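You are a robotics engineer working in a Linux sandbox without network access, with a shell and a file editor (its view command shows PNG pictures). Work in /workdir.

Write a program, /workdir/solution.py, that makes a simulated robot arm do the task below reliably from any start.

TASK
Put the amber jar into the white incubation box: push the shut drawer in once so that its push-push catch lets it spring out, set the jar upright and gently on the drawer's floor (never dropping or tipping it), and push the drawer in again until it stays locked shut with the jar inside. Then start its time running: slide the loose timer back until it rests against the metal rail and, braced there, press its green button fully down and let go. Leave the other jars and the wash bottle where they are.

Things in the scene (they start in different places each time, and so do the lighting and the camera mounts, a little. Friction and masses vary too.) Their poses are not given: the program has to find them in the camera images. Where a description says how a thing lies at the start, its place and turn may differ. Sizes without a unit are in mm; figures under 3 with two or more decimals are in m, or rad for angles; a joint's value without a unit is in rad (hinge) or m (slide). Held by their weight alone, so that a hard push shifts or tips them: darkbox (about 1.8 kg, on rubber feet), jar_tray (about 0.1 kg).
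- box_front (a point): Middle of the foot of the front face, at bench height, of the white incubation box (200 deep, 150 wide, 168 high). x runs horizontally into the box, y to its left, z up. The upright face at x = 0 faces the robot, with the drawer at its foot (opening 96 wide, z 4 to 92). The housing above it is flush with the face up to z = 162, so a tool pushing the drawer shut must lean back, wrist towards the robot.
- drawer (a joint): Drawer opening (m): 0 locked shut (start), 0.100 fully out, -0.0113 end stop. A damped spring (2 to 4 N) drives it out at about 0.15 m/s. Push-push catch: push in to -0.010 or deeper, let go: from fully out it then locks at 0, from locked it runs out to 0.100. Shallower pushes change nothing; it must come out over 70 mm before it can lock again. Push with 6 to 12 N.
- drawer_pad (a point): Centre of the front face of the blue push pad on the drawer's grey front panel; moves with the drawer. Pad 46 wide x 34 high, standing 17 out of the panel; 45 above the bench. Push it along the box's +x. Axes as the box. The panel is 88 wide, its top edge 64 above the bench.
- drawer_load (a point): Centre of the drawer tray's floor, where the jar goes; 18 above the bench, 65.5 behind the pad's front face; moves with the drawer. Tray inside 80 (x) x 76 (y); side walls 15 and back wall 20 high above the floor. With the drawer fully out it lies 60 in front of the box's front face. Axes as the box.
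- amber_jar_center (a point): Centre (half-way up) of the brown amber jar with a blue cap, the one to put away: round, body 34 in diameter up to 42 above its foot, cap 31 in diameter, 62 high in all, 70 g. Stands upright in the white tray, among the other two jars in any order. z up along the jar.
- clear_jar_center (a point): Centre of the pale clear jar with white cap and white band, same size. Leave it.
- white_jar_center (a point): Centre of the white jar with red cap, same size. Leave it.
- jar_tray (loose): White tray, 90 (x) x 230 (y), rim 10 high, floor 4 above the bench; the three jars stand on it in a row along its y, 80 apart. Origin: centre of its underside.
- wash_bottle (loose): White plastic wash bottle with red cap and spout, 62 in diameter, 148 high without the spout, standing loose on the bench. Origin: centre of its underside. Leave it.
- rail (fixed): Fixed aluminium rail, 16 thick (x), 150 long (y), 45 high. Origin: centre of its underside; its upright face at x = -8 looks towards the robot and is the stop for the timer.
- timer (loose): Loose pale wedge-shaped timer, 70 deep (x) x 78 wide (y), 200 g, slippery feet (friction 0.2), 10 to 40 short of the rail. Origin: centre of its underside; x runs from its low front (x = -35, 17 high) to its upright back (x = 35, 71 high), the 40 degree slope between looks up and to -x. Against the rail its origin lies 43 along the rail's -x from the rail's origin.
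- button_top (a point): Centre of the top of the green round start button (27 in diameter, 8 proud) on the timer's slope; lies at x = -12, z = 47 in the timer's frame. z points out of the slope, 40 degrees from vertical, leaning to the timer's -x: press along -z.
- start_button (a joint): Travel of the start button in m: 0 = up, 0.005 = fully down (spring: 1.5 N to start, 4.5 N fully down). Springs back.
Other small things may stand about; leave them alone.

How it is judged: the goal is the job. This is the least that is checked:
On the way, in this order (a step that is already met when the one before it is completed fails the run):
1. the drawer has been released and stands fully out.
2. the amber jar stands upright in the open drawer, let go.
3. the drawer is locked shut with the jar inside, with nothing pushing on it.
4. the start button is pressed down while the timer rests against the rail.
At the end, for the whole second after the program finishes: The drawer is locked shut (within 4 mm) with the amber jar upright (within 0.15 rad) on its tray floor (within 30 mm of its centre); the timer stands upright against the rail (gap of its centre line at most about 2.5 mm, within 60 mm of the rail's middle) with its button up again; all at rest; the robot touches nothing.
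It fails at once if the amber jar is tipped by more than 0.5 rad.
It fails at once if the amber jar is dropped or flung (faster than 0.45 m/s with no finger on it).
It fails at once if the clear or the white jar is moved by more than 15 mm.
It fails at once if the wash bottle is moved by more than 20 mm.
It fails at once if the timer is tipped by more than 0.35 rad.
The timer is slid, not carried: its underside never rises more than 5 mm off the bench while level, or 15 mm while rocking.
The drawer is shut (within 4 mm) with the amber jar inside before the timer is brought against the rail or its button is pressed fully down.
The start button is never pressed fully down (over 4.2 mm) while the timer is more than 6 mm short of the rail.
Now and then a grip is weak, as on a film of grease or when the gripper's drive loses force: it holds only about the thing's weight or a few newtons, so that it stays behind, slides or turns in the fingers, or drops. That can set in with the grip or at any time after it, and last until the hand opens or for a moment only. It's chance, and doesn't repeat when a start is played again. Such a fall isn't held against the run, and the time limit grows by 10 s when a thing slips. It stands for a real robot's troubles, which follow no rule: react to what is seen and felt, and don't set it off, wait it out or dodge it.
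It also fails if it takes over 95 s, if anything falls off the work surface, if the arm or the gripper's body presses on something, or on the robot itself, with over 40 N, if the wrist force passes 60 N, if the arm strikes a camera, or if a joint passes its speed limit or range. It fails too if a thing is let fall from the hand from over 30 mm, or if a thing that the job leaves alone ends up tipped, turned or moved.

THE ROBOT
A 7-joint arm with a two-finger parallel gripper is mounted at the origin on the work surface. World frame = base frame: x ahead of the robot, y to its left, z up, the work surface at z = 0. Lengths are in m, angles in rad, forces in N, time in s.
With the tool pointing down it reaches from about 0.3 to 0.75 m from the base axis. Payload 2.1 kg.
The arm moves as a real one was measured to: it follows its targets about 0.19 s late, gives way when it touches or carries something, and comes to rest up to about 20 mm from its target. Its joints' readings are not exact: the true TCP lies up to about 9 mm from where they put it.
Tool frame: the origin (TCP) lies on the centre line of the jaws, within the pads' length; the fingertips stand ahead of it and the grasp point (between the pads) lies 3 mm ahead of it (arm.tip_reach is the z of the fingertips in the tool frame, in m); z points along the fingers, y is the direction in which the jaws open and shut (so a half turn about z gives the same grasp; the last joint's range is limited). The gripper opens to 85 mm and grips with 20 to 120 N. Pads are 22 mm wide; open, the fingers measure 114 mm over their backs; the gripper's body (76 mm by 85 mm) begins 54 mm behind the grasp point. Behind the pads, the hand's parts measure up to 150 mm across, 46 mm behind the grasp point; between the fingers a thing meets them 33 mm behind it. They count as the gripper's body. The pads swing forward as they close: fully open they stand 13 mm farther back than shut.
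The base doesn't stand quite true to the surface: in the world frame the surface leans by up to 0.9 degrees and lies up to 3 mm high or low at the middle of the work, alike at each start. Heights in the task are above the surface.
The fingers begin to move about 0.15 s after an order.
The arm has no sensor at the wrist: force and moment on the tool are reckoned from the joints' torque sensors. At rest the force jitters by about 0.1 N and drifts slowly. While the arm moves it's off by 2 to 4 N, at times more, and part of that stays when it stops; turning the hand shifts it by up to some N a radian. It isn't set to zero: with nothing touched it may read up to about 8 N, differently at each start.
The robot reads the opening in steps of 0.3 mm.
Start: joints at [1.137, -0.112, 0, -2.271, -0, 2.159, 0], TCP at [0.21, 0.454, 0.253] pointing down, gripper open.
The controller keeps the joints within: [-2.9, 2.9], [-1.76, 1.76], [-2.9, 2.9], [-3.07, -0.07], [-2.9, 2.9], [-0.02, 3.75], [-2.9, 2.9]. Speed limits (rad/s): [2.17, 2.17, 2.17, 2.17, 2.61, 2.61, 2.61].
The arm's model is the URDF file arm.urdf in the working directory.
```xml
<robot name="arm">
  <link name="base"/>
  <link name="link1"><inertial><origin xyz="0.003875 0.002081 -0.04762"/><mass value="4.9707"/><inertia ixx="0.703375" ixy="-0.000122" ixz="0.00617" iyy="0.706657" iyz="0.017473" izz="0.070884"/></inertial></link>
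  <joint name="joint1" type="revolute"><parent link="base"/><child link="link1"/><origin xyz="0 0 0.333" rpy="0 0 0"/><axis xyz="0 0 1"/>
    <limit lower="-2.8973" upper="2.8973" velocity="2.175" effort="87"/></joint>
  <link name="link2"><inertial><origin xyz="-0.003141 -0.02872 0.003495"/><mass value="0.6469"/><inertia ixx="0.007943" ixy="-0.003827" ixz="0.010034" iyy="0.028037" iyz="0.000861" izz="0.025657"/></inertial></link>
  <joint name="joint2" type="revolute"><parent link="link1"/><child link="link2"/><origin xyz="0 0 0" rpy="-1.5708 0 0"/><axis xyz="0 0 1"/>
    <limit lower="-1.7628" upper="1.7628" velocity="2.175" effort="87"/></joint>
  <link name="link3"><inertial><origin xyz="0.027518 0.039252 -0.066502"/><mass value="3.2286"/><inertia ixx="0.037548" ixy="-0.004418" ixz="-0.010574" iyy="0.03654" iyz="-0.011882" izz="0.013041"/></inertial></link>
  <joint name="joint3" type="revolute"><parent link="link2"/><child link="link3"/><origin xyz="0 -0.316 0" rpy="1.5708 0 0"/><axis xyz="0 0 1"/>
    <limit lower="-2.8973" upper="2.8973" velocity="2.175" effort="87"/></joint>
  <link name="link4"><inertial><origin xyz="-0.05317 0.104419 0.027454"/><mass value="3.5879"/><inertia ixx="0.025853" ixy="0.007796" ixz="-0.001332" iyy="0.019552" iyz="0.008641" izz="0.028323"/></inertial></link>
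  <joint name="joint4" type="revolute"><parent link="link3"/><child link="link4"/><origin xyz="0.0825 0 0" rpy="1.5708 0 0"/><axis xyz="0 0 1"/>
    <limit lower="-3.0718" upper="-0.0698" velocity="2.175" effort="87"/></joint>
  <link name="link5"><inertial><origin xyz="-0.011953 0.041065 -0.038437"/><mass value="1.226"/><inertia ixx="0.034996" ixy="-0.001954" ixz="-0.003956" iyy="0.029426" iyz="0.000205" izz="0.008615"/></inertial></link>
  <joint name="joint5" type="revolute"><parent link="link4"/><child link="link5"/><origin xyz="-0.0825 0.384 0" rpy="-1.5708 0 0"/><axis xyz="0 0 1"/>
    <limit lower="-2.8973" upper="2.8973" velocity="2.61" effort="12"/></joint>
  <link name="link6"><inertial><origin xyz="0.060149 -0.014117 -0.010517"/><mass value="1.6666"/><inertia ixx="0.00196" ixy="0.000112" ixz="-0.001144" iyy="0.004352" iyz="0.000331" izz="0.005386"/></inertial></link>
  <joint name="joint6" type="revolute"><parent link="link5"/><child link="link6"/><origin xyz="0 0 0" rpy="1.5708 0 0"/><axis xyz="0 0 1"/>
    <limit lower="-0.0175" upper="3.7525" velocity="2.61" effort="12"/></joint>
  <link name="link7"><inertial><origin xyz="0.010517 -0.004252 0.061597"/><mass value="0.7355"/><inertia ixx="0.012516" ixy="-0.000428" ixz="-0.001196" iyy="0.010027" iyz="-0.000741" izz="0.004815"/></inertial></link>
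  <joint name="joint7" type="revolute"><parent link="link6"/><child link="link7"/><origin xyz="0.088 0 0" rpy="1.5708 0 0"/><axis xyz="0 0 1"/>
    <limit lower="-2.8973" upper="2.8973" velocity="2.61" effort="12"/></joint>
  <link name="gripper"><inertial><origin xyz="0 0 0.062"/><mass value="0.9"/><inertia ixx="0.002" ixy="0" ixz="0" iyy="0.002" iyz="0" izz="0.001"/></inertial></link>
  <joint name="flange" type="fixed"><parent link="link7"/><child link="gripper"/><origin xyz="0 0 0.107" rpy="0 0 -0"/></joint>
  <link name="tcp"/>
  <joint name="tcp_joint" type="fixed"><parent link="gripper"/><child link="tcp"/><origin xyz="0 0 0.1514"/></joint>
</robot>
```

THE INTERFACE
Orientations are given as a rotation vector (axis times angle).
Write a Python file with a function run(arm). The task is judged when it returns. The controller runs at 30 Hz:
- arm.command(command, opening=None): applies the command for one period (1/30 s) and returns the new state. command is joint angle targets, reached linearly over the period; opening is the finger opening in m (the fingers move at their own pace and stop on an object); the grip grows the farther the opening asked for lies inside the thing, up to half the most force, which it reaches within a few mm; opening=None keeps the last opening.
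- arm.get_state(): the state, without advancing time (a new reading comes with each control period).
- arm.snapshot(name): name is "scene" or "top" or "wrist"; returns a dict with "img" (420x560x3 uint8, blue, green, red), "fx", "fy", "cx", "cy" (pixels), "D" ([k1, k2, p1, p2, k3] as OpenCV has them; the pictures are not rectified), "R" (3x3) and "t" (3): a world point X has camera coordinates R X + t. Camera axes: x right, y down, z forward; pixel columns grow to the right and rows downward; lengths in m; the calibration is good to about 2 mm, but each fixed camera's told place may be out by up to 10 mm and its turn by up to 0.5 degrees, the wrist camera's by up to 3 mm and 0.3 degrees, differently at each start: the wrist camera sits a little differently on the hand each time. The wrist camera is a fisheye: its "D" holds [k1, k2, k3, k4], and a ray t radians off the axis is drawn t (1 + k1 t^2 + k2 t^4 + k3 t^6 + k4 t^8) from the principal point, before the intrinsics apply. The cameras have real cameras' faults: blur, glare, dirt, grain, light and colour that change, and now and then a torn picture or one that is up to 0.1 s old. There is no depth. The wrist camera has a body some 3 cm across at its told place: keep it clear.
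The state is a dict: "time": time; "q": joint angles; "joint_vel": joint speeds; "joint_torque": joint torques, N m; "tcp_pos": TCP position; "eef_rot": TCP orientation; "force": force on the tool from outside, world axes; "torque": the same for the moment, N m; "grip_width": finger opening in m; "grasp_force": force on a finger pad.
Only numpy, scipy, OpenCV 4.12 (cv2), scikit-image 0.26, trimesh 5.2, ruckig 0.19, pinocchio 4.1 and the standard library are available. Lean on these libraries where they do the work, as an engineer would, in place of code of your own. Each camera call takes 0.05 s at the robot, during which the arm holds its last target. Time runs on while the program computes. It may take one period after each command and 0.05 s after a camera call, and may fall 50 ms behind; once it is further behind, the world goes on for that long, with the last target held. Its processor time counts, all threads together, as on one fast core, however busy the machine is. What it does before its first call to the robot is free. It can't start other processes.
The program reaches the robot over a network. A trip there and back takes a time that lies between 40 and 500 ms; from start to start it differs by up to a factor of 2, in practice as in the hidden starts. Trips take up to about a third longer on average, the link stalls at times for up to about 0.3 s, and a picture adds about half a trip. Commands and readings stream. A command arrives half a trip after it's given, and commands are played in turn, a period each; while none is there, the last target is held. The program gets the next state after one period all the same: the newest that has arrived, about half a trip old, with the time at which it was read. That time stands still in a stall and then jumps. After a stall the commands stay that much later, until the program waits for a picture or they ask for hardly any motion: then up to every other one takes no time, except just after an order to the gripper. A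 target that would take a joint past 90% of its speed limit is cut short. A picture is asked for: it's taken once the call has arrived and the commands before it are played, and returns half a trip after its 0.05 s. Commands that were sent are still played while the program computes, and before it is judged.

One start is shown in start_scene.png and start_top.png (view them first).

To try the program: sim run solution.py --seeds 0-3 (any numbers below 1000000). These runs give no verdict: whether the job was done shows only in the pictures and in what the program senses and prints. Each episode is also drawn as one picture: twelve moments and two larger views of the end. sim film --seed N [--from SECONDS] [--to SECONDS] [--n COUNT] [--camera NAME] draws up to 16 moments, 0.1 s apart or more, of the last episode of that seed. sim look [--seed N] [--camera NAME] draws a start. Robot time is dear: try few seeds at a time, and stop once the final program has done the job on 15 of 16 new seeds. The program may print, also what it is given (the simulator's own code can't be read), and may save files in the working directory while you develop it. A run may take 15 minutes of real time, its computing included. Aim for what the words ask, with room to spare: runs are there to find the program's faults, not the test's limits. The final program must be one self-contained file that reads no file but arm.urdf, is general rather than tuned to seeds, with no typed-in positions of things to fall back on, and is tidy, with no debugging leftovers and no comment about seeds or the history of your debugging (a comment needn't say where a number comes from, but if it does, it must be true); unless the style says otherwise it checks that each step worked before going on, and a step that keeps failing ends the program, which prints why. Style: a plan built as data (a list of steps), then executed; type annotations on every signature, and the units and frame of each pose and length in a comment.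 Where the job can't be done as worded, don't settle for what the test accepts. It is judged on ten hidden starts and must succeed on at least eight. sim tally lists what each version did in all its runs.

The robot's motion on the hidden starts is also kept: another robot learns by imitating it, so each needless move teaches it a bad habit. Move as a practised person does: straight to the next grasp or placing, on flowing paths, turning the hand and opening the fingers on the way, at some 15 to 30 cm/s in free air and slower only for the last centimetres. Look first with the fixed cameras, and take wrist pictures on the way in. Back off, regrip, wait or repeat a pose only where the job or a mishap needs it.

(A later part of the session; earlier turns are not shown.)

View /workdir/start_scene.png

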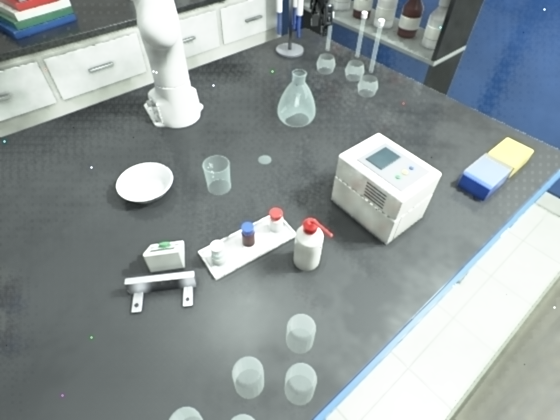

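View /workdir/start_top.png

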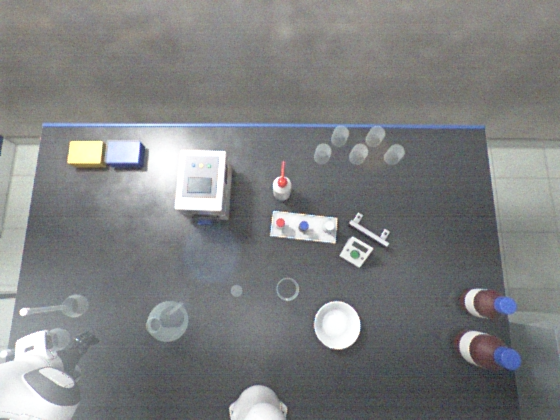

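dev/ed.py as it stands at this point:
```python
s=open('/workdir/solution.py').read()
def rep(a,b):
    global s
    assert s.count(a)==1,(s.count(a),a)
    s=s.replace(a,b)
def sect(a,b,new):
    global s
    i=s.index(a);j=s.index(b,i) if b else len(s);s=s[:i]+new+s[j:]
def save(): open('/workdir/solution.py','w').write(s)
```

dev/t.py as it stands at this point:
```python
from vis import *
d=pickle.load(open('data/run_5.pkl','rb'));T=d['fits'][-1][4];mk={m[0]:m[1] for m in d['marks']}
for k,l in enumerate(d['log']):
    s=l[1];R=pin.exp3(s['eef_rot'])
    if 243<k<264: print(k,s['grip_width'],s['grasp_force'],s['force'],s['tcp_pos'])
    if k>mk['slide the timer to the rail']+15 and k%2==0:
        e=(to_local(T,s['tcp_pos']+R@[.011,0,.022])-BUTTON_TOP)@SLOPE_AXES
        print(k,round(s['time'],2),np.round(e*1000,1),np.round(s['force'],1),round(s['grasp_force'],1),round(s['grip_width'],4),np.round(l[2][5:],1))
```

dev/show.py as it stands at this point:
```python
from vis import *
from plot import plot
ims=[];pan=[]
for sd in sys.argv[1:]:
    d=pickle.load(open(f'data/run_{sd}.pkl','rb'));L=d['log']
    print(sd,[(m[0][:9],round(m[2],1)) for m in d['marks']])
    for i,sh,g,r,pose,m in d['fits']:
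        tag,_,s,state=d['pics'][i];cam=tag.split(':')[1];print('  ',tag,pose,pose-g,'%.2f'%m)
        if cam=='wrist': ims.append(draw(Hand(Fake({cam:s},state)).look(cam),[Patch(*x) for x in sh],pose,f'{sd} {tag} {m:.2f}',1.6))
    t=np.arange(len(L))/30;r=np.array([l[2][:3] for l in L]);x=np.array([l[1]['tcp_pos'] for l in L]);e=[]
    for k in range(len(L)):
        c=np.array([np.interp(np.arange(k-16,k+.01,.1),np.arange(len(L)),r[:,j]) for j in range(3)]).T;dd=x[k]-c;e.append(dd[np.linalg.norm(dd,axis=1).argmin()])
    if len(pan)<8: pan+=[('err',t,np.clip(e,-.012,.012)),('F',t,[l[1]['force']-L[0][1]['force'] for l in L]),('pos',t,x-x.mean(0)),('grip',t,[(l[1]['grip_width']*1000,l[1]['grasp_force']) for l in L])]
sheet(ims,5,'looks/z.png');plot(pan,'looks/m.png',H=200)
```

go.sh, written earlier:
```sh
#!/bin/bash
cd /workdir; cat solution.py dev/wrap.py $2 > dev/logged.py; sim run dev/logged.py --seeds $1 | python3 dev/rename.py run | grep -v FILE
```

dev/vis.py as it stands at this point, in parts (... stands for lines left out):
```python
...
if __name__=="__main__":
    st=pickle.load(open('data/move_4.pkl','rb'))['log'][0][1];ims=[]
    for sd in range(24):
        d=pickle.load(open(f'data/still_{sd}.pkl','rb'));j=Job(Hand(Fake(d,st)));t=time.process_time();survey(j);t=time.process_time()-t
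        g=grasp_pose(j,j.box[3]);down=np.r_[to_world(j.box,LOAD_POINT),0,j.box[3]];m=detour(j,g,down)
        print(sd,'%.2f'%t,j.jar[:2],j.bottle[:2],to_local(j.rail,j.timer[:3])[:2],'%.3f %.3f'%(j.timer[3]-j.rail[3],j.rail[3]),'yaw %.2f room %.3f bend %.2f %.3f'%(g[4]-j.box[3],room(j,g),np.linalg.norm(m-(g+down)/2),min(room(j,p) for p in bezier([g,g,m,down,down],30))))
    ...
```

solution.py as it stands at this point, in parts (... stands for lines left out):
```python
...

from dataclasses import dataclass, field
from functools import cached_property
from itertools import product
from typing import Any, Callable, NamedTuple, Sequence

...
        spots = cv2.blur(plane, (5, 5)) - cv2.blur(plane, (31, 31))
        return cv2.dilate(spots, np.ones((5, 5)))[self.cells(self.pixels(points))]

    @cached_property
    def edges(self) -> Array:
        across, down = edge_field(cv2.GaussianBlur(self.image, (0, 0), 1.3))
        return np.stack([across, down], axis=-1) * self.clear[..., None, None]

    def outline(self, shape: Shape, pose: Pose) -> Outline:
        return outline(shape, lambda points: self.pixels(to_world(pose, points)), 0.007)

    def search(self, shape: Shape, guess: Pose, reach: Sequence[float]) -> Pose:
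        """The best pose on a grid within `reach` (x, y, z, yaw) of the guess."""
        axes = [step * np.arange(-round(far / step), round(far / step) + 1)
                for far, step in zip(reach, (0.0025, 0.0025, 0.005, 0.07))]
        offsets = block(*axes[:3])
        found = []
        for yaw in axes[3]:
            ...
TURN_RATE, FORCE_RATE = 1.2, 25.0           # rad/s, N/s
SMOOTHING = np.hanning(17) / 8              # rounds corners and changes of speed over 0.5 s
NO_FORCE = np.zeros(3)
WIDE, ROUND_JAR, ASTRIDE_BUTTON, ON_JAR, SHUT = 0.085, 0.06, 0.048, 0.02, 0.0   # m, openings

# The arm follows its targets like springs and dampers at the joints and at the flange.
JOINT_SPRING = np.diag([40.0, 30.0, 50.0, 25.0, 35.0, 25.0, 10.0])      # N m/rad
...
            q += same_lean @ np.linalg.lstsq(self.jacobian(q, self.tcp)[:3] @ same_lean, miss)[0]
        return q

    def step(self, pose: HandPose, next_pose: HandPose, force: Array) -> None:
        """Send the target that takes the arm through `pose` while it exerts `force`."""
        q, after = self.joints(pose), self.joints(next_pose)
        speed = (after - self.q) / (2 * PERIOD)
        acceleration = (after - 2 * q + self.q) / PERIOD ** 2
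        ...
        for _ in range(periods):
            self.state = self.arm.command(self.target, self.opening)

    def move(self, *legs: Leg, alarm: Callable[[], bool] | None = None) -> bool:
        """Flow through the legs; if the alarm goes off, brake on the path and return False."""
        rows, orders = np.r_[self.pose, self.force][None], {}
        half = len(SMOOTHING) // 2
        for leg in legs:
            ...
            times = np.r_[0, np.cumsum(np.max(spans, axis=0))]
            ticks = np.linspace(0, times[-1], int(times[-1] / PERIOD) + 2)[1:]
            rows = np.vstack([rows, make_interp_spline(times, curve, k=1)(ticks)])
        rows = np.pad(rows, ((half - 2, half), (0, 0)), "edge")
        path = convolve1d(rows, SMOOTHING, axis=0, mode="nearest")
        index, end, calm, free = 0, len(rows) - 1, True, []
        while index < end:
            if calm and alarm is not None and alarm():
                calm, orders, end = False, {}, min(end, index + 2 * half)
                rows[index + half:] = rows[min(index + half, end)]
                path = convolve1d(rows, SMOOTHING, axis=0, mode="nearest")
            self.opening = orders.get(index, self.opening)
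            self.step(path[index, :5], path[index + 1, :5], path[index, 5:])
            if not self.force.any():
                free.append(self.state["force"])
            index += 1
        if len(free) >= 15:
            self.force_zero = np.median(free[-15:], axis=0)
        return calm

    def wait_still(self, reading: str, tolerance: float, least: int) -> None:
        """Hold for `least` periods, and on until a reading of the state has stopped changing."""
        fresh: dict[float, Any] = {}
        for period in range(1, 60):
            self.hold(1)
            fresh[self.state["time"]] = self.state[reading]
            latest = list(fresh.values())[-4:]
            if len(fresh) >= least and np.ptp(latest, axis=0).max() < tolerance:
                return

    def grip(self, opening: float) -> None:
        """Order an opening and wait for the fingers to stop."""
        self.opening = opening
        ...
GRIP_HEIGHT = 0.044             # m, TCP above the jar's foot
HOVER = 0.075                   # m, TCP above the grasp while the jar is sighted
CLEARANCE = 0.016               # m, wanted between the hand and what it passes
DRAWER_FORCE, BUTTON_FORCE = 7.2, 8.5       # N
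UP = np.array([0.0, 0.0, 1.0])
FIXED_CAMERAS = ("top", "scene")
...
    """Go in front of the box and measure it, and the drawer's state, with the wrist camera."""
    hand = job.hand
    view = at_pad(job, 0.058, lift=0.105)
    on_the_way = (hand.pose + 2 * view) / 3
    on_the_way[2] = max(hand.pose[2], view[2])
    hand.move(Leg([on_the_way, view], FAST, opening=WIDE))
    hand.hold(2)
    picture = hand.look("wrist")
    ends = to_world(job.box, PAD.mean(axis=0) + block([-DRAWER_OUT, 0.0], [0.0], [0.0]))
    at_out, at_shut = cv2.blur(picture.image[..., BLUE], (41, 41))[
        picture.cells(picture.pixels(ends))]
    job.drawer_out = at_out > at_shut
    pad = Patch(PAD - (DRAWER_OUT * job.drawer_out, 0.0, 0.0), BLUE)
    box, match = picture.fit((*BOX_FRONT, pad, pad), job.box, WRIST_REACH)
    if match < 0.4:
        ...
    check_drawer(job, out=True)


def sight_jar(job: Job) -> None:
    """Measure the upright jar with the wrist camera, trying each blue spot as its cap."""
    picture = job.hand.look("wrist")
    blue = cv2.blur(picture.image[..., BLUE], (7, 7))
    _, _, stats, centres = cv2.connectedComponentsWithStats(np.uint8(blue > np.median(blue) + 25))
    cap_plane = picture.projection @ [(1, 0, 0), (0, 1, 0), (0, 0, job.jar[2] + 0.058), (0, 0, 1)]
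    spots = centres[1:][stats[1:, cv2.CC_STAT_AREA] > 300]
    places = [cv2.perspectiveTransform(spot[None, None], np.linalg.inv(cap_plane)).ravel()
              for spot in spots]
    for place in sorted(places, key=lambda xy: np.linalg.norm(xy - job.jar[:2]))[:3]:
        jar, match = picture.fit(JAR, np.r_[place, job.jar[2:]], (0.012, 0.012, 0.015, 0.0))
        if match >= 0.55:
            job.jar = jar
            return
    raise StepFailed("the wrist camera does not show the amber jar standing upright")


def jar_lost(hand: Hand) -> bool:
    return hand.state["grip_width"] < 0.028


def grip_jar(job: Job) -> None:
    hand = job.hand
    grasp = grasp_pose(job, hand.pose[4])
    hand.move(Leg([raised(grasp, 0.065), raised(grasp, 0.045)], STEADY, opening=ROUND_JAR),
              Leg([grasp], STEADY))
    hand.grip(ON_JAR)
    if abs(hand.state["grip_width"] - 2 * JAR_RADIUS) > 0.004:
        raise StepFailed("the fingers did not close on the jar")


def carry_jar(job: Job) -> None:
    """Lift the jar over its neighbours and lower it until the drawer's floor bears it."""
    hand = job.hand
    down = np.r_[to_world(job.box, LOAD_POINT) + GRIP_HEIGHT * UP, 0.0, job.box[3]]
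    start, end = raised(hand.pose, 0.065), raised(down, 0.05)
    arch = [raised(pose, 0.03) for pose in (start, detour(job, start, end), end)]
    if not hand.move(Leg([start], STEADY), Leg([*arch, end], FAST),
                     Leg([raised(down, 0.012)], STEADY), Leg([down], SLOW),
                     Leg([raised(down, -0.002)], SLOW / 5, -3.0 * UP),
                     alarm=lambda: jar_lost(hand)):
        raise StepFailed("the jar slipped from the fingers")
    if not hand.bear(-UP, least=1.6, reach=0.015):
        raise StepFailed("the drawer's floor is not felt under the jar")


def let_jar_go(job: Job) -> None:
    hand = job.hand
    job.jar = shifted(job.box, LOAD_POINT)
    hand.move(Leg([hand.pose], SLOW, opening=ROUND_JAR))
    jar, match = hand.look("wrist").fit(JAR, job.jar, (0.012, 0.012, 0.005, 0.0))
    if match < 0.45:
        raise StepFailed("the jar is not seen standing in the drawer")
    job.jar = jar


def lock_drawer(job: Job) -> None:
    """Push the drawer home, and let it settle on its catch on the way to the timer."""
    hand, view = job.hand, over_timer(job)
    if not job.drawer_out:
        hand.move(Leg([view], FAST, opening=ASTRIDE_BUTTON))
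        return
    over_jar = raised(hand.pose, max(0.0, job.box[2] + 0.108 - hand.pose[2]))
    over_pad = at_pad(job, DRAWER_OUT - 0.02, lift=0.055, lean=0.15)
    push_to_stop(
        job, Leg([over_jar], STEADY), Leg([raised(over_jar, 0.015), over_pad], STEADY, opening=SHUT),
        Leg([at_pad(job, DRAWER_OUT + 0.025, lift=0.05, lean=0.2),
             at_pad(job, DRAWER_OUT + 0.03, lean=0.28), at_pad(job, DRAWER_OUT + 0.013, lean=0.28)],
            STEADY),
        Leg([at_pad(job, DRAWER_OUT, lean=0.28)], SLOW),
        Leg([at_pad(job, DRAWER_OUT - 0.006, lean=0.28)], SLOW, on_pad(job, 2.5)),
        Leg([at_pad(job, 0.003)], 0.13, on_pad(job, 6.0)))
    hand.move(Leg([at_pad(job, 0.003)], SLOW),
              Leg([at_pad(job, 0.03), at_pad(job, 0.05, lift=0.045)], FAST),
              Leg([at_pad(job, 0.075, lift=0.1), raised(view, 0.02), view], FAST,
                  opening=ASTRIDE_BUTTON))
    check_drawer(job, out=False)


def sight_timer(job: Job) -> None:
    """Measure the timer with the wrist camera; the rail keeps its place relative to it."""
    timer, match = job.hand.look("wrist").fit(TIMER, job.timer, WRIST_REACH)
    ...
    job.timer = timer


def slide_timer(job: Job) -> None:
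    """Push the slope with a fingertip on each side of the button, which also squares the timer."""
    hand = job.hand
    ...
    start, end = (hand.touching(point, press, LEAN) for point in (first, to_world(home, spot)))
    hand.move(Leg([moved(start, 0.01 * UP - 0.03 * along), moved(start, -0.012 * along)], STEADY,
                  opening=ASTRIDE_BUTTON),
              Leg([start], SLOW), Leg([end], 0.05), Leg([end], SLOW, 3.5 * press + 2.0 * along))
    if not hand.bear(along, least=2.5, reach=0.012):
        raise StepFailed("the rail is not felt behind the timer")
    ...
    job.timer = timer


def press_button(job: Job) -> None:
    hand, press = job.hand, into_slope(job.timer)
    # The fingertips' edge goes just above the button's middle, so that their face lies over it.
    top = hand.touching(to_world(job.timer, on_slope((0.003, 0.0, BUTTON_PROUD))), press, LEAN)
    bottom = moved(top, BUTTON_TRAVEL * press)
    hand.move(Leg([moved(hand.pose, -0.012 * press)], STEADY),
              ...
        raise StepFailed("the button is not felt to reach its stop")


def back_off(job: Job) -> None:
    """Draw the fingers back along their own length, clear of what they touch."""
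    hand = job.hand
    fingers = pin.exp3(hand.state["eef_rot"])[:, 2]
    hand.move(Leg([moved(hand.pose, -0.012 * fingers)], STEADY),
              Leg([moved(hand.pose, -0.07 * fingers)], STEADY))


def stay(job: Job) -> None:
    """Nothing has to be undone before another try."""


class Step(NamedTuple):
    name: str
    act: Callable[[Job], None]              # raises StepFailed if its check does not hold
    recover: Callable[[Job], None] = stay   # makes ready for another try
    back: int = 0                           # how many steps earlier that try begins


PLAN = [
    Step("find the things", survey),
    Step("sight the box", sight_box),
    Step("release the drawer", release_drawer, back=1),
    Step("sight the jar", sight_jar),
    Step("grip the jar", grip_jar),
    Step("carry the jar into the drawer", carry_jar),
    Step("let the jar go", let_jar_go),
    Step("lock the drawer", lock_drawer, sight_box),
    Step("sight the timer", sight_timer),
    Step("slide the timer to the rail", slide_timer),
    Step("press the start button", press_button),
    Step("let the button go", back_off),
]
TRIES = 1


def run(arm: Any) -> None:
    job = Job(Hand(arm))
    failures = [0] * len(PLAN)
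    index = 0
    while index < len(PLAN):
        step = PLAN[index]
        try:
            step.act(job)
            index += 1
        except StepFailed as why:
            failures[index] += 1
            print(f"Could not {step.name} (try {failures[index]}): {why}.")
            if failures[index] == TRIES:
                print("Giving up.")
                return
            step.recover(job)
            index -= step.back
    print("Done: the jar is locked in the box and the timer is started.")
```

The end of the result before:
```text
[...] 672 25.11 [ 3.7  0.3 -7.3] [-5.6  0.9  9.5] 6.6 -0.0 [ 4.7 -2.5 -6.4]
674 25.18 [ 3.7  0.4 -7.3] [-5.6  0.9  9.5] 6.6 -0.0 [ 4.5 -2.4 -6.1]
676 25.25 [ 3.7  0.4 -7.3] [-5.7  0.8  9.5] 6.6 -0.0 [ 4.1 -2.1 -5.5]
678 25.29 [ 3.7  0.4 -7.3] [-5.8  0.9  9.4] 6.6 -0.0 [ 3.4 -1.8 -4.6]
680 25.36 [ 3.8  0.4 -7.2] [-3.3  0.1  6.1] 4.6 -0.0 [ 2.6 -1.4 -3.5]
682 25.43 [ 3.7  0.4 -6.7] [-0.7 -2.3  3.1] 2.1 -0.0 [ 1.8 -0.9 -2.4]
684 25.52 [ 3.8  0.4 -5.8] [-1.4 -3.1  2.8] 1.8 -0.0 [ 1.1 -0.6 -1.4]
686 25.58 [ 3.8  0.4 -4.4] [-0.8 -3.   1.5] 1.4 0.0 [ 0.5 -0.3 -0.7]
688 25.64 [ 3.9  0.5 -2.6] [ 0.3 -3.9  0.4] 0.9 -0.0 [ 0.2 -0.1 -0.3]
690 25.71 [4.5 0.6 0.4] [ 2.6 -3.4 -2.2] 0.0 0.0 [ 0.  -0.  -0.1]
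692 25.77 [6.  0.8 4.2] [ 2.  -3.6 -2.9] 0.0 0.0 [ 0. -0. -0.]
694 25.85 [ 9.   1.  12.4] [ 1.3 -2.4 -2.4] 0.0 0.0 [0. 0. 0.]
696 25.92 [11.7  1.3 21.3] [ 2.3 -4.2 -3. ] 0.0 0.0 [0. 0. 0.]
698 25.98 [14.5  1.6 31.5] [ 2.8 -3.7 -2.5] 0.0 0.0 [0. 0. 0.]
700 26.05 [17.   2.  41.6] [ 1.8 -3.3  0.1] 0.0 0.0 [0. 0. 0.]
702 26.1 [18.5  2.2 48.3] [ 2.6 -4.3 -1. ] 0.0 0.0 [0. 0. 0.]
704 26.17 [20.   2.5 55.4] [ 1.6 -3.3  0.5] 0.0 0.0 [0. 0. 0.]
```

```bash
cd /workdir; cat > dev/t.py <<'E'
from ed import *
sect('''        rows = np.pad(rows, ((half - 2''','    def wait_still','''        rows = np.pad(rows, ((half - 2, half), (0, 0)), "edge")
        return convolve1d(rows, SMOOTHING, axis=0, mode="nearest"), orders

    def move(self, *legs: Leg, alarm: Callable[[], bool] | None = None) -> bool:
        """Flow through the legs; if the alarm goes off, brake on the path and return False."""
        path, orders = self.timetable(legs)
        in_free_air = []
        for index, (row, next_row) in enumerate(pairwise(path)):
            if alarm is not None and alarm():
                slowing = index + np.cumsum(np.r_[0, np.linspace(0.9, 0, 6)])
                along = make_interp_spline(np.arange(len(path)), path, k=1)
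                for rows in pairwise(along(np.minimum(slowing, len(path) - 1))):
                    self.step(*rows)
                return False
            self.opening = orders.get(index, self.opening)
            self.step(row, next_row)
            if not self.force.any():
                in_free_air.append(self.state["force"])
        if len(in_free_air) >= 15:
            self.force_zero = np.median(in_free_air[-15:], axis=0)
        return True

''')
rep('''    def move(self, *legs: Leg, alarm: Callable[[], bool] | None = None) -> bool:
        """Flow through the legs; if the alarm goes off, brake on the path and return False."""
        rows, orders''','''    def timetable(self, legs: Sequence[Leg]) -> tuple[Array, dict[int, float]]:
        """A row (HandPose, force) for each period of a move, and the gripper's orders by period."""
        rows, orders''')
rep('''    def step(self, pose: HandPose, next_pose: HandPose, force: Array) -> None:
        """Send the target that takes the arm through `pose` while it exerts `force`."""
        q, after = self.joints(pose), self.joints(next_pose)''','''    def step(self, row: Array, next_row: Array) -> None:
        """Send the target that takes the arm through one row of a timetable."""
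        pose, force = row[:5], row[5:]
        q, after = self.joints(pose), self.joints(next_row[:5])''')
rep('import product','import pairwise, product')
rep('for period in range(1, 60):','for _ in range(60):')
sect('    def grip(self','    def felt','''    def grip(self) -> None:
        """Close the fingers the last of the way, gently, and wait for them to stop."""
        for opening in np.linspace(NEAR_JAR, ON_JAR, 9):
            self.opening = opening
            self.hold(1)
        self.wait_still("grip_width", 0.0005, least=8)

''')
rep('''WIDE, ROUND_JAR, ASTRIDE_BUTTON, ON_JAR, SHUT = 0.085, 0.06, 0.048, 0.02, 0.0   # m, openings
''','''# Finger openings, m.
WIDE, ASTRIDE_BUTTON, SHUT = 0.085, 0.048, 0.0
ROUND_JAR, NEAR_JAR, ON_JAR = 0.06, 0.042, 0.022
''')
rep('''    @cached_property
''','''    @cached_property
    def blue(self) -> Array:
        """1 where the picture is plainly blue."""
        plane = cv2.blur(self.image[..., BLUE], (7, 7))
        return np.uint8(plane > np.median(plane[::6, ::6]) + 20)

    def blue_share(self, points: Array) -> float:
        """The share of the points (world frame) that show blue, of those in clear view."""
        cells = self.cells(self.pixels(points))
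        return np.sum(self.blue[cells] & self.clear[cells]) / max(self.clear[cells].sum(), 1)

    @cached_property
''')
rep('= 7.2, 8.5 ','= 7.0, 7.0 ')
sect('    on_the_way = (hand.pose + 2','    hand.hold(2)','''    on_the_way = detour(job, hand.pose, view)
    on_the_way[2] = max(hand.pose[2], view[2])
    hand.move(Leg([on_the_way, view], FAST, opening=WIDE))
''')
sect('    ends = to_world(job.box, PAD.mean','    pad = Patch(','''    pad_if_out = PAD_FACE + block([-DRAWER_OUT], [-0.01, 0.0, 0.01], [-0.01, 0.005, 0.02])
    job.drawer_out = picture.blue_share(to_world(job.box, pad_if_out)) > 0.4
''')
sect('def sight_jar','def lock_drawer','''def sight_jar(job: Job) -> None:
    """Measure the upright jar with the wrist camera: where it should be, or at a blue spot."""
    picture = job.hand.look("wrist")
    _, _, stats, centres = cv2.connectedComponentsWithStats(picture.blue)
    cap_plane = picture.projection @ [(1, 0, 0), (0, 1, 0), (0, 0, job.jar[2] + 0.058), (0, 0, 1)]
    spots = [cv2.perspectiveTransform(centre[None, None], np.linalg.inv(cap_plane)).ravel()
             for centre in centres[1:][stats[1:, cv2.CC_STAT_AREA] > 300]]
    spots.sort(key=lambda spot: np.linalg.norm(spot - job.jar[:2]))
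    for place in (job.jar[:2], *spots[:3]):
        jar, match = picture.fit(JAR, np.r_[place, job.jar[2:]], WRIST_REACH)
        if match >= 0.42 and picture.blue_share(to_world(jar, CAP_TOP)) > 0.3:
            job.jar = jar
            return
    raise StepFailed("the wrist camera does not show the amber jar standing upright")


def grip_jar(job: Job) -> None:
    hand = job.hand
    grasp = grasp_pose(job, hand.pose[4])
    if room(job, grasp) < 0.003:
        raise StepFailed("there is no room for the hand round the jar")
    hand.move(Leg([raised(grasp, 0.065), raised(grasp, 0.045)], STEADY, opening=ROUND_JAR),
              Leg([grasp], STEADY), Leg([grasp], STEADY, opening=NEAR_JAR))
    hand.grip()
    if abs(hand.state["grip_width"] - 2 * JAR_RADIUS) > 0.004:
        raise StepFailed("the fingers did not close on the jar")


def setting_down(pose: HandPose) -> list[Leg]:
    """The legs that lower the held jar from above and rest it on what is under it."""
    return [Leg([raised(pose, 0.012)], STEADY), Leg([pose], SLOW),
            Leg([raised(pose, -0.001)], SLOW / 8, -2.8 * UP)]


def carry_jar(job: Job) -> None:
    """Lift the jar over its neighbours and lower it until the drawer's floor bears it."""
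    hand, grasp, width = job.hand, job.hand.pose, job.hand.state["grip_width"]
    down = np.r_[to_world(job.box, LOAD_POINT) + GRIP_HEIGHT * UP, 0.0, job.box[3]]
    start, end = raised(grasp, 0.07), raised(down, 0.055)
    arch = [raised(pose, 0.03) for pose in (start, detour(job, start, end), end)]

    def slipping() -> bool:
        """The fingers close further once they are on the narrower cap, or on nothing."""
        job.jar[:2] = hand.state["tcp_pos"][:2]
        return hand.state["grip_width"] < width - 0.0015

    if not hand.move(Leg([start], STEADY), Leg([*arch, end], FAST), *setting_down(down),
                     alarm=slipping):
        save_jar(job, grasp, down)
    if not hand.bear(-UP, least=1.5, reach=0.035):
        raise StepFailed("the drawer's floor is not felt under the jar")


def save_jar(job: Job, grasp: HandPose, down: HandPose) -> None:
    """Take a jar that hangs by its cap to the nearer end of the carry; fail unless the drawer."""
    hand = job.hand
    if hand.state["grip_width"] > ON_JAR + 0.004:
        nearer = min(grasp, down, key=lambda pose: np.linalg.norm(pose[:2] - hand.pose[:2]))
        hanging, over = raised(nearer, 0.028), raised(nearer, 0.075)
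        across = detour(job, hand.pose, over)
        across[2] += min(0.08, np.linalg.norm(over[:2] - hand.pose[:2]))
        hand.move(Leg([across, over], STEADY), *setting_down(hanging))
        job.jar[:2] = nearer[:2]
        if nearer is down:
            return
        hand.bear(-UP, least=1.5, reach=0.035)
    raise StepFailed("the jar slipped in the fingers")


def let_jar_go(job: Job) -> None:
    hand = job.hand
    job.jar = shifted(job.box, LOAD_POINT)
    hand.move(Leg([raised(hand.pose, 0.004)], SLOW, opening=ROUND_JAR))
    if hand.look("wrist").blue_share(to_world(job.jar, CAP_TOP)) < 0.3:
        raise StepFailed("the jar is not seen standing in the drawer")


''')
rep('''RAIL = (''','''CAP_TOP = np.vstack([drum(0.005, [0.062]), drum(0.011, [0.062])])
RAIL = (''')
sect('''              Leg([start], SLOW), Leg([end], 0.05)''','def press_button','''              Leg([start], SLOW), Leg([end], 0.05), Leg([end], SLOW, 2.0 * press + 1.8 * along))
    braced = hand.bear(along, least=1.8, reach=0.012)
    beyond = along @ (hand.state["tcp_pos"] - end[:3])
    if not braced or abs(beyond) > 0.012:
        raise StepFailed("the rail is not felt behind the timer")
    job.timer = shifted(home, (beyond, 0.0, 0.0))


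''')
rep('on_slope((0.003,','on_slope((0.002,');rep('least=6.5','least=5.8')
sect('def back_off',None,'''def back_off(job: Job) -> None:
    """Draw the fingers back along their own length, clear of what they touch."""
    hand = job.hand
    fingers = pin.exp3(hand.state["eef_rot"])[:, 2]
    hand.move(Leg([moved(hand.pose, -0.012 * fingers)], STEADY),
              Leg([moved(hand.pose, -0.07 * fingers)], STEADY))


def let_button_go(job: Job) -> None:
    back_off(job)
    timer, match = job.hand.look("wrist").fit(TIMER, job.timer, (0.015, 0.015, 0.005, 0.14))
    gap = TIMER_HOME - to_local(job.rail, timer[:3])[0]
    if match >= 0.5 and (gap > 0.007 or abs(timer[3] - job.rail[3]) > 0.1):
        raise StepFailed("the timer has come off the rail")


# ---------------------------------------------------------------- making ready for another try

def stay(job: Job) -> None:
    """Nothing has to be undone."""


def change_view(job: Job) -> None:
    """Rise a little, which widens the wrist camera's view and shifts any glare."""
    job.hand.move(Leg([raised(job.hand.pose, 0.03)], STEADY))


def go_over_jar(job: Job) -> None:
    """Open the hand and go above where the jar was last felt."""
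    hand = job.hand
    job.jar[2] = job.box[2] + LOAD_POINT[2] / 2     # it may be on the bench, tray or drawer
    view = np.r_[job.jar[:3] + (GRIP_HEIGHT + HOVER + 0.01) * UP, 0.0, hand.pose[4]]
    hand.move(Leg([raised(hand.pose, 0.004)], SLOW / 2, opening=ROUND_JAR),
              Leg([raised(hand.pose, view[2] - hand.pose[2]), view], STEADY))


def sight_timer_again(job: Job) -> None:
    hand = job.hand
    hand.move(Leg([raised(hand.pose, 0.03), over_timer(job)], STEADY, opening=ASTRIDE_BUTTON))
    job.timer = measured_timer(job, (0.04, 0.025, 0.005, 0.28))


# ---------------------------------------------------------------- the plan

class Step(NamedTuple):
    name: str
    act: Callable[[Job], None]              # raises StepFailed if its check does not hold
    recover: Callable[[Job], None] = stay   # makes ready for another try
    back: int = 0                           # how many steps earlier that try begins


PLAN = [
    Step("find the things", survey),
    Step("sight the box", sight_box),
    Step("release the drawer", release_drawer, back=1),
    Step("sight the jar", sight_jar, change_view),
    Step("grip the jar", grip_jar, go_over_jar, back=1),
    Step("carry the jar into the drawer", carry_jar, go_over_jar, back=2),
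    Step("let the jar go", let_jar_go, go_over_jar, back=3),
    Step("lock the drawer", lock_drawer, sight_box),
    Step("sight the timer", sight_timer, change_view),
    Step("slide the timer to the rail", slide_timer, sight_timer_again),
    Step("press the start button", press_button, sight_timer_again, back=1),
    Step("let the button go", let_button_go, sight_timer_again, back=2),
]
TRIES = 4


def run(arm: Any) -> None:
    job = Job(Hand(arm))
    failures = [0] * len(PLAN)
    index, make_ready = 0, stay
    while index < len(PLAN):
        step = PLAN[index]
        try:
            make_ready(job)
            step.act(job)
            index, make_ready = index + 1, stay
        except StepFailed as why:
            failures[index] += 1
            print(f"Could not {step.name} (try {failures[index]}): {why}.")
            if failures[index] == TRIES:
                print("Giving up.")
                return
            index, make_ready = index - step.back, step.recover
    print("Done: the jar is locked in the box and the timer is started.")
''')
sect('def sight_timer(','def slide_timer','''def measured_timer(job: Job, reach: Sequence[float]) -> Pose:
    timer, match = job.hand.look("wrist").fit(TIMER, job.timer, reach)
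    if match < 0.45:
        raise StepFailed("the wrist camera does not show the timer")
    return timer


def sight_timer(job: Job) -> None:
    """Measure the timer with the wrist camera; the rail keeps its place relative to it."""
    timer = measured_timer(job, WRIST_REACH)
    job.rail = job.rail + np.r_[(timer - job.timer)[:3], 0.0]
    job.timer = timer


''')
save()
E
python3 dev/t.py; cat > dev/t2.py <<'E'
from vis import *
for sd in range(24):
    d=pickle.load(open(f'data/still_{sd}.pkl','rb'));P=[Picture(d[c]) for c in FIXED_CAMERAS];V=[PlanView(p) for p in P]
    R=find("rail", RAIL, V, np.arange(-1.2, 0.61, 0.06));o=[]
    for p,r in zip(P,R):
        r,m=p.fit(RAIL,r,(.005,.005,0,.07));t,m2=p.fit(TIMER, shifted(r, (TIMER_HOME - 0.025, 0.0, 0.0)),(0.04, 0.04, 0.0, 0.28))
        o+=[np.round(to_local(r,t[:3])[:2]*1000,1),'%.3f %.3f m %.2f %.2f |'%(r[3],t[3],m,m2)]
    T=find("tray", TRAY, V, np.arange(-0.7, 0.71, 0.05));B=find("box", BOX_LID, V, np.arange(-0.6, 0.81, 0.05))
    ends = PAD.mean(axis=0) + [(-DRAWER_OUT, 0.0, 0.008), (0.0, 0.0, 0.008)]
    print(sd,*o,*[np.round(p.contrast(to_world(t,JAR_SLOTS)+.057*UP,BLUE)) for p,t in zip(P,T)],*[np.round(p.contrast(to_world(b,ends),BLUE)) for p,b in zip(P,B)])
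E
python3 dev/t2.py; dev/go.sh 0-3;  python3 dev/show.py 2 0 1 3 | grep -v "find the things"
```

View /workdir/looks/z.png

```text
0 [-70.   19.4] -0.488 -0.461 m 0.80 1.00 | [-74.8  19.2] -0.490 -0.483 m 0.80 0.73 | [118. -61.   0.] [ 73. -25.  -1.] [ 1. 72.] [3. 1.]
1 [-65.   -9.3] -0.437 -0.366 m 0.79 1.00 | [-68.   -8.6] -0.436 -0.347 m 0.93 0.62 | [ -3. 112. -52.] [  1.  36. -25.] [ 3. 99.] [0. 1.]
2 [-57.9  -1.3] -0.593 -0.665 m 0.84 1.00 | [-58.6  -2.2] -0.591 -0.679 m 0.87 0.79 | [ -1. -62.  72.] [ -1. -67.  75.] [ 1. 66.] [0. 0.]
3 [-64.4  -1.8] -0.381 -0.469 m 0.78 1.00 | [-66.5  -0.7] -0.383 -0.481 m 0.93 0.74 | [  3. 109. -64.] [  1. 101. -61.] [ 1. 32.] [ 0. -2.]
4 [-66.1  14.1] -0.570 -0.599 m 0.76 0.99 | [-68.7  16.8] -0.533 -0.593 m 0.80 0.60 | [  3.   4. 109.] [-34.  -3.  92.] [ 0. 84.] [ 0. -1.]
5 [-57.9  -8.1] -0.442 -0.408 m 0.82 1.00 | [-60.9 -12.7] -0.467 -0.404 m 0.83 0.67 | [-48. 114.  -3.] [-75.  93.   3.] [ 3. 85.] [ 3. -2.]
6 [-64.8 -15.5] -0.422 -0.509 m 0.79 1.00 | [-67.3 -18.3] -0.439 -0.503 m 0.93 0.59 | [ -1. -65.  99.] [ -0. -67.  63.] [ 1. 65.] [-0. -0.]
7 [-66.1  -2.6] -0.688 -0.659 m 0.82 1.00 | [-69.5  -2.8] -0.699 -0.681 m 0.91 0.74 | [  2. 121. -55.] [ -2.  97. -69.] [ 0. 71.] [ 0. -1.]
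8 [-74.6  -4.9] -0.703 -0.680 m 0.79 1.00 | [-77.2  -5.9] -0.709 -0.695 m 0.90 0.74 | [  8. 112. -49.] [ -2. 102. -67.] [ 1. 87.] [ 0. -1.]
9 [-57.8   7.2] -0.405 -0.344 m 0.78 0.96 | [-59.5   8. ] -0.382 -0.323 m 0.88 0.72 | [ 91. -20.   1.] [ 92. -36.   2.] [ 6. 88.] [ 0. -1.]
10 [-70.8  -8.3] -0.509 -0.566 m 0.79 1.00 | [-74.2  -9.7] -0.524 -0.557 m 0.87 0.80 | [ -2. 116. -70.] [ -0.  15. -11.] [  2. 102.] [0. 0.]
11 [-74.7  13.5] -0.473 -0.548 m 0.72 0.51 | [-75.9   9. ] -0.511 -0.565 m 0.89 0.71 | [47. -8. -0.] [102. -32.   1.] [ 1. 70.] [ 1. -1.]
12 [-57.6   4. ] -0.708 -0.714 m 0.66 0.99 | [-59.    5.7] -0.677 -0.711 m 0.90 0.72 | [-33. 118.   0.] [-36.  92.  -2.] [ 1. 94.] [ 0. -1.]
13 [-56.1 -17.4] -0.425 -0.370 m 0.83 0.99 | [-57.2 -18.2] -0.437 -0.375 m 0.85 0.73 | [  1. -15.  99.] [ -2. -34. 101.] [-2. 75.] [0. 0.]
14 [-78.6 -11.8] -0.441 -0.521 m 0.77 0.96 | [-81.7 -14.9] -0.466 -0.534 m 0.93 0.81 | [ -2. 102. -56.] [  0. 117. -62.] [ 1. 69.] [-0.  1.]
15 [-61.3  -5.8] -0.426 -0.470 m 0.72 0.95 | [-63.2  -5.4] -0.431 -0.484 m 0.88 0.63 | [  2. 114. -57.] [  0. 104. -45.] [ 1. 53.] [-0.  3.]
16 [-70.   11.6] -0.652 -0.627 m 0.77 1.00 | [-72.7  11.2] -0.643 -0.631 m 0.93 0.51 | [-78. 117.   4.] [-51.  80.   1.] [ 7. 94.] [-0.  1.]
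17 [-69.2 -12.7] -0.415 -0.346 m 0.82 1.00 | [-72.7 -13. ] -0.415 -0.348 m 0.85 0.69 | [124.   1. -48.] [ 87.   0. -30.] [-0. 95.] [-0. -3.]
18 [-74.3  -8.1] -0.374 -0.397 m 0.57 0.44 | [-56.  -13.5] -0.372 -0.407 m 0.93 0.32 | [  1. 108. -13.] [ -1.  73. -38.] [  1. 107.] [ 0. -1.]
19 [-65.2  -1.3] -0.417 -0.447 m 0.76 0.97 | [-69.6  -2.3] -0.424 -0.456 m 0.93 0.72 | [ 98.   0. -67.] [107.  -1. -78.] [ 1. 66.] [ 1. -1.]
20 [-63.7  -0.9] -0.437 -0.403 m 0.79 0.95 | [-66.1  -0.7] -0.453 -0.363 m 0.88 0.73 | [126. -34.  -4.] [ 97. -57.  -1.] [  1. 111.] [-0. -1.]
21 [-67.6  10. ] -0.609 -0.624 m 0.77 1.00 | [-71.2  10.3] -0.607 -0.635 m 0.91 0.60 | [109. -37.   1.] [ 55. -22.   1.] [ 1. 58.] [0. 0.]
22 [-68.3  13.7] -0.455 -0.421 m 0.77 1.00 | [-72.   12.9] -0.475 -0.416 m 0.93 0.68 | [ 91.  -3. -77.] [103.   2. -82.] [ 0. 49.] [ 6. -3.]
23 [-78.5  13.3] -0.371 -0.355 m 0.77 0.94 | [-82.3  12. ] -0.375 -0.345 m 0.93 0.74 | [107. -48.   7.] [116. -70.  -1.] [ 2. 65.] [ 0. -0.]
seed 0: ran (32.55 s, 0.61 s of it while the program computed)
  peaks (forces smoothed over 0.04 s; joint_speed as a share of its limit): {'wrist_N': 13.27, 'joint_speed': 0.44}
  printed:
       felt release the  8.2 sensed 8.6 pad 8.2 err [-1.7 -0.4 -0.3]
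    Could not carry the jar into the drawer (try 1): the jar slipped in the fingers.
       felt carry the ja 3.9 sensed 5.1 pad 123.4 err [-0.5  0.5 -0.4]
       felt lock the dra 8.5 sensed 9.7 pad 8.5 err [ 0.1 -2.8 -0.2]
       felt slide the ti 4.2 sensed 4.2 pad 4.2 err [ 1.2 -0.7 -0.3]
       felt press the st 13.1 sensed 13.3 pad 13.1 err [-0.5 -0.  -0.3]
    Done: the jar is locked in the box and the timer is started.
seed 1: ran (28.17 s, 0.42 s of it while the program computed)
  peaks (forces smoothed over 0.04 s; joint_speed as a share of its limit): {'wrist_N': 12.51, 'joint_speed': 0.44}
  printed:
       felt release the  7.0 sensed 8.0 pad 7.0 err [-0.  -0.6 -0.4]
       felt carry the ja 3.6 sensed 4.6 pad 119.6 err [-0.5  0.8 -0.5]
       felt lock the dra 7.1 sensed 9.3 pad 7.1 err [ 0.8 -1.1 -0. ]
       felt slide the ti 3.8 sensed 3.8 pad 4.8 err [ 0.9 -0.2 -0.4]
       felt press the st 12.4 sensed 13.1 pad 12.4 err [ 0.4  0.2 -0.2]
    Done: the jar is locked in the box and the timer is started.
seed 2: ran (29.95 s, 0.71 s of it while the program computed)
  peaks (forces smoothed over 0.04 s; joint_speed as a share of its limit): {'wrist_N': 14.04, 'joint_speed': 0.56}
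  printed:
       felt release the  8.8 sensed 10.5 pad 8.8 err [-2.5 -0.1 -0.1]
    Could not release the drawer (try 1): the drawer is not seen to be out.
       felt carry the ja 3.9 sensed 4.9 pad 119.8 err [-0.2  0.8 -0. ]
       felt lock the dra 9.3 sensed 10.6 pad 9.3 err [-2.7 -0.5  0.3]
       felt slide the ti 7.2 sensed 7.2 pad 9.3 err [-2.7  0.2 -0.1]
       felt press the st 14.2 sensed 14.4 pad 14.2 err [-0.8 -0.9  0.3]
    Done: the jar is locked in the box and the timer is started.
seed 3: ran (27.73 s, 0.36 s of it while the program computed)
  peaks (forces smoothed over 0.04 s; joint_speed as a share of its limit): {'wrist_N': 13.84, 'joint_speed': 0.43}
  printed:
       felt release the  8.8 sensed 8.8 pad 9.9 err [-1.6 -0.6 -0.6]
       felt carry the ja 3.7 sensed 4.5 pad 119.8 err [-0.7  0.7  0.1]
       felt lock the dra 11.2 sensed 14.5 pad 11.2 err [-0.  -1.4 -0.6]
       felt slide the ti 4.0 sensed 4.0 pad 4.2 err [ 2.2 -0.5 -0.3]
       felt press the st 12.2 sensed 12.2 pad 12.7 err [ 0.1  0.2 -0.3]
    Done: the jar is locked in the box and the timer is started.
seed 0 drawn, picture: /workdir/pics/film_40_0.png
seed 1 drawn, picture: /workdir/pics/film_40_1.png
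seed 2 drawn, picture: /workdir/pics/film_40_2.png
seed 3 drawn, picture: /workdir/pics/film_40_3.png
4 run
2 [('find the ', 0.0), ('sight the', 0.5), ('release t', 3.2), ('sight the', 7.9), ('release t', 9.5), ('sight the', 10.9), ('grip the ', 11.2), ('carry the', 12.8), ('let the j', 15.7), ('lock the ', 16.5), ('sight the', 23.0), ('slide the', 23.2), ('press the', 25.3), ('let the b', 27.0)]
   sight the box:wrist [ 0.6443  0.1343  0.0009 -0.0939] [0.0083 0.0003 0.0009 0.0061] 0.60
   sight the box:wrist [ 0.6463  0.1335  0.0014 -0.0945] [ 0.0045 -0.0011  0.0006 -0.0006] 0.61
   sight the jar:wrist [0.5834 0.1402 0.0035 0.0002] [-0.0466  0.1506 -0.0005  0.0002] 0.73
   sight the timer:wrist [ 0.574  -0.3298  0.0045 -0.6582] [ 0.0034 -0.0123  0.0046  0.0061] 0.96
   let the button go:wrist [ 0.5861 -0.336   0.0046 -0.5738] [ 0.001  -0.0002  0.      0.0195] 0.82
0 [('find the ', 0.0), ('sight the', 0.4), ('release t', 3.1), ('sight the', 8.1), ('grip the ', 8.3), ('carry the', 10.1), ('sight the', 11.9), ('grip the ', 12.2), ('carry the', 13.9), ('let the j', 17.3), ('lock the ', 18.2), ('sight the', 25.0), ('slide the', 25.2), ('press the', 27.7), ('let the b', 29.6)]
   sight the box:wrist [ 0.6373  0.162   0.0027 -0.0993] [0.0093 0.002  0.0027 0.0007] 0.67
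   sight the jar:wrist [ 0.6625 -0.1798  0.0117  0.    ] [ 0.0145 -0.0062  0.0077  0.    ] 0.64
   sight the jar:wrist [0.5724 0.169  0.0043 0.0009] [-0.0901  0.3488 -0.0073  0.0009] 0.79
   sight the timer:wrist [ 0.4996 -0.3071  0.0057 -0.4454] [ 0.011  -0.0065  0.0057  0.0165] 0.89
   let the button go:wrist [ 0.5226 -0.3205  0.0074 -0.4726] [-0.0017  0.0007  0.0016  0.0157] 0.55
1 [('find the ', 0.0), ('sight the', 0.5), ('release t', 3.2), ('sight the', 8.2), ('grip the ', 8.5), ('carry the', 10.2), ('let the j', 13.4), ('lock the ', 14.3), ('sight the', 21.1), ('slide the', 21.3), ('press the', 23.5), ('let the b', 25.3)]
   sight the box:wrist [0.6599 0.1756 0.0028 0.1391] [ 0.0139 -0.0004  0.0028  0.0141] 0.69
   sight the jar:wrist [0.5969 0.1677 0.0045 0.0004] [0.0449 0.3177 0.0005 0.0004] 0.87
   sight the timer:wrist [ 0.5276 -0.3562  0.0056 -0.3429] [ 0.0069 -0.0146  0.0056  0.0228] 0.99
   let the button go:wrist [ 0.5479 -0.3668  0.0054 -0.4398] [ 0.0003  0.0007 -0.0002 -0.0025] 0.86
3 [('find the ', 0.0), ('sight the', 0.4), ('release t', 3.0), ('sight the', 7.9), ('grip the ', 8.1), ('carry the', 9.7), ('let the j', 13.1), ('lock the ', 13.9), ('sight the', 20.8), ('slide the', 21.0), ('press the', 23.2), ('let the b', 24.9)]
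   sight the box:wrist [0.6207 0.2062 0.0022 0.0415] [ 0.0067  0.0102  0.0022 -0.0085] 0.52
   sight the jar:wrist [ 0.5554  0.2042  0.0042 -0.    ] [-0.0186  0.3482  0.0002 -0.    ] 0.70
   sight the timer:wrist [ 0.5537 -0.3403  0.0053 -0.464 ] [ 0.0045 -0.0004  0.0053  0.0061] 0.98
   let the button go:wrist [ 0.5748 -0.3471  0.0055 -0.3814] [-0.0016  0.0005  0.0002 -0.0005] 0.94
```

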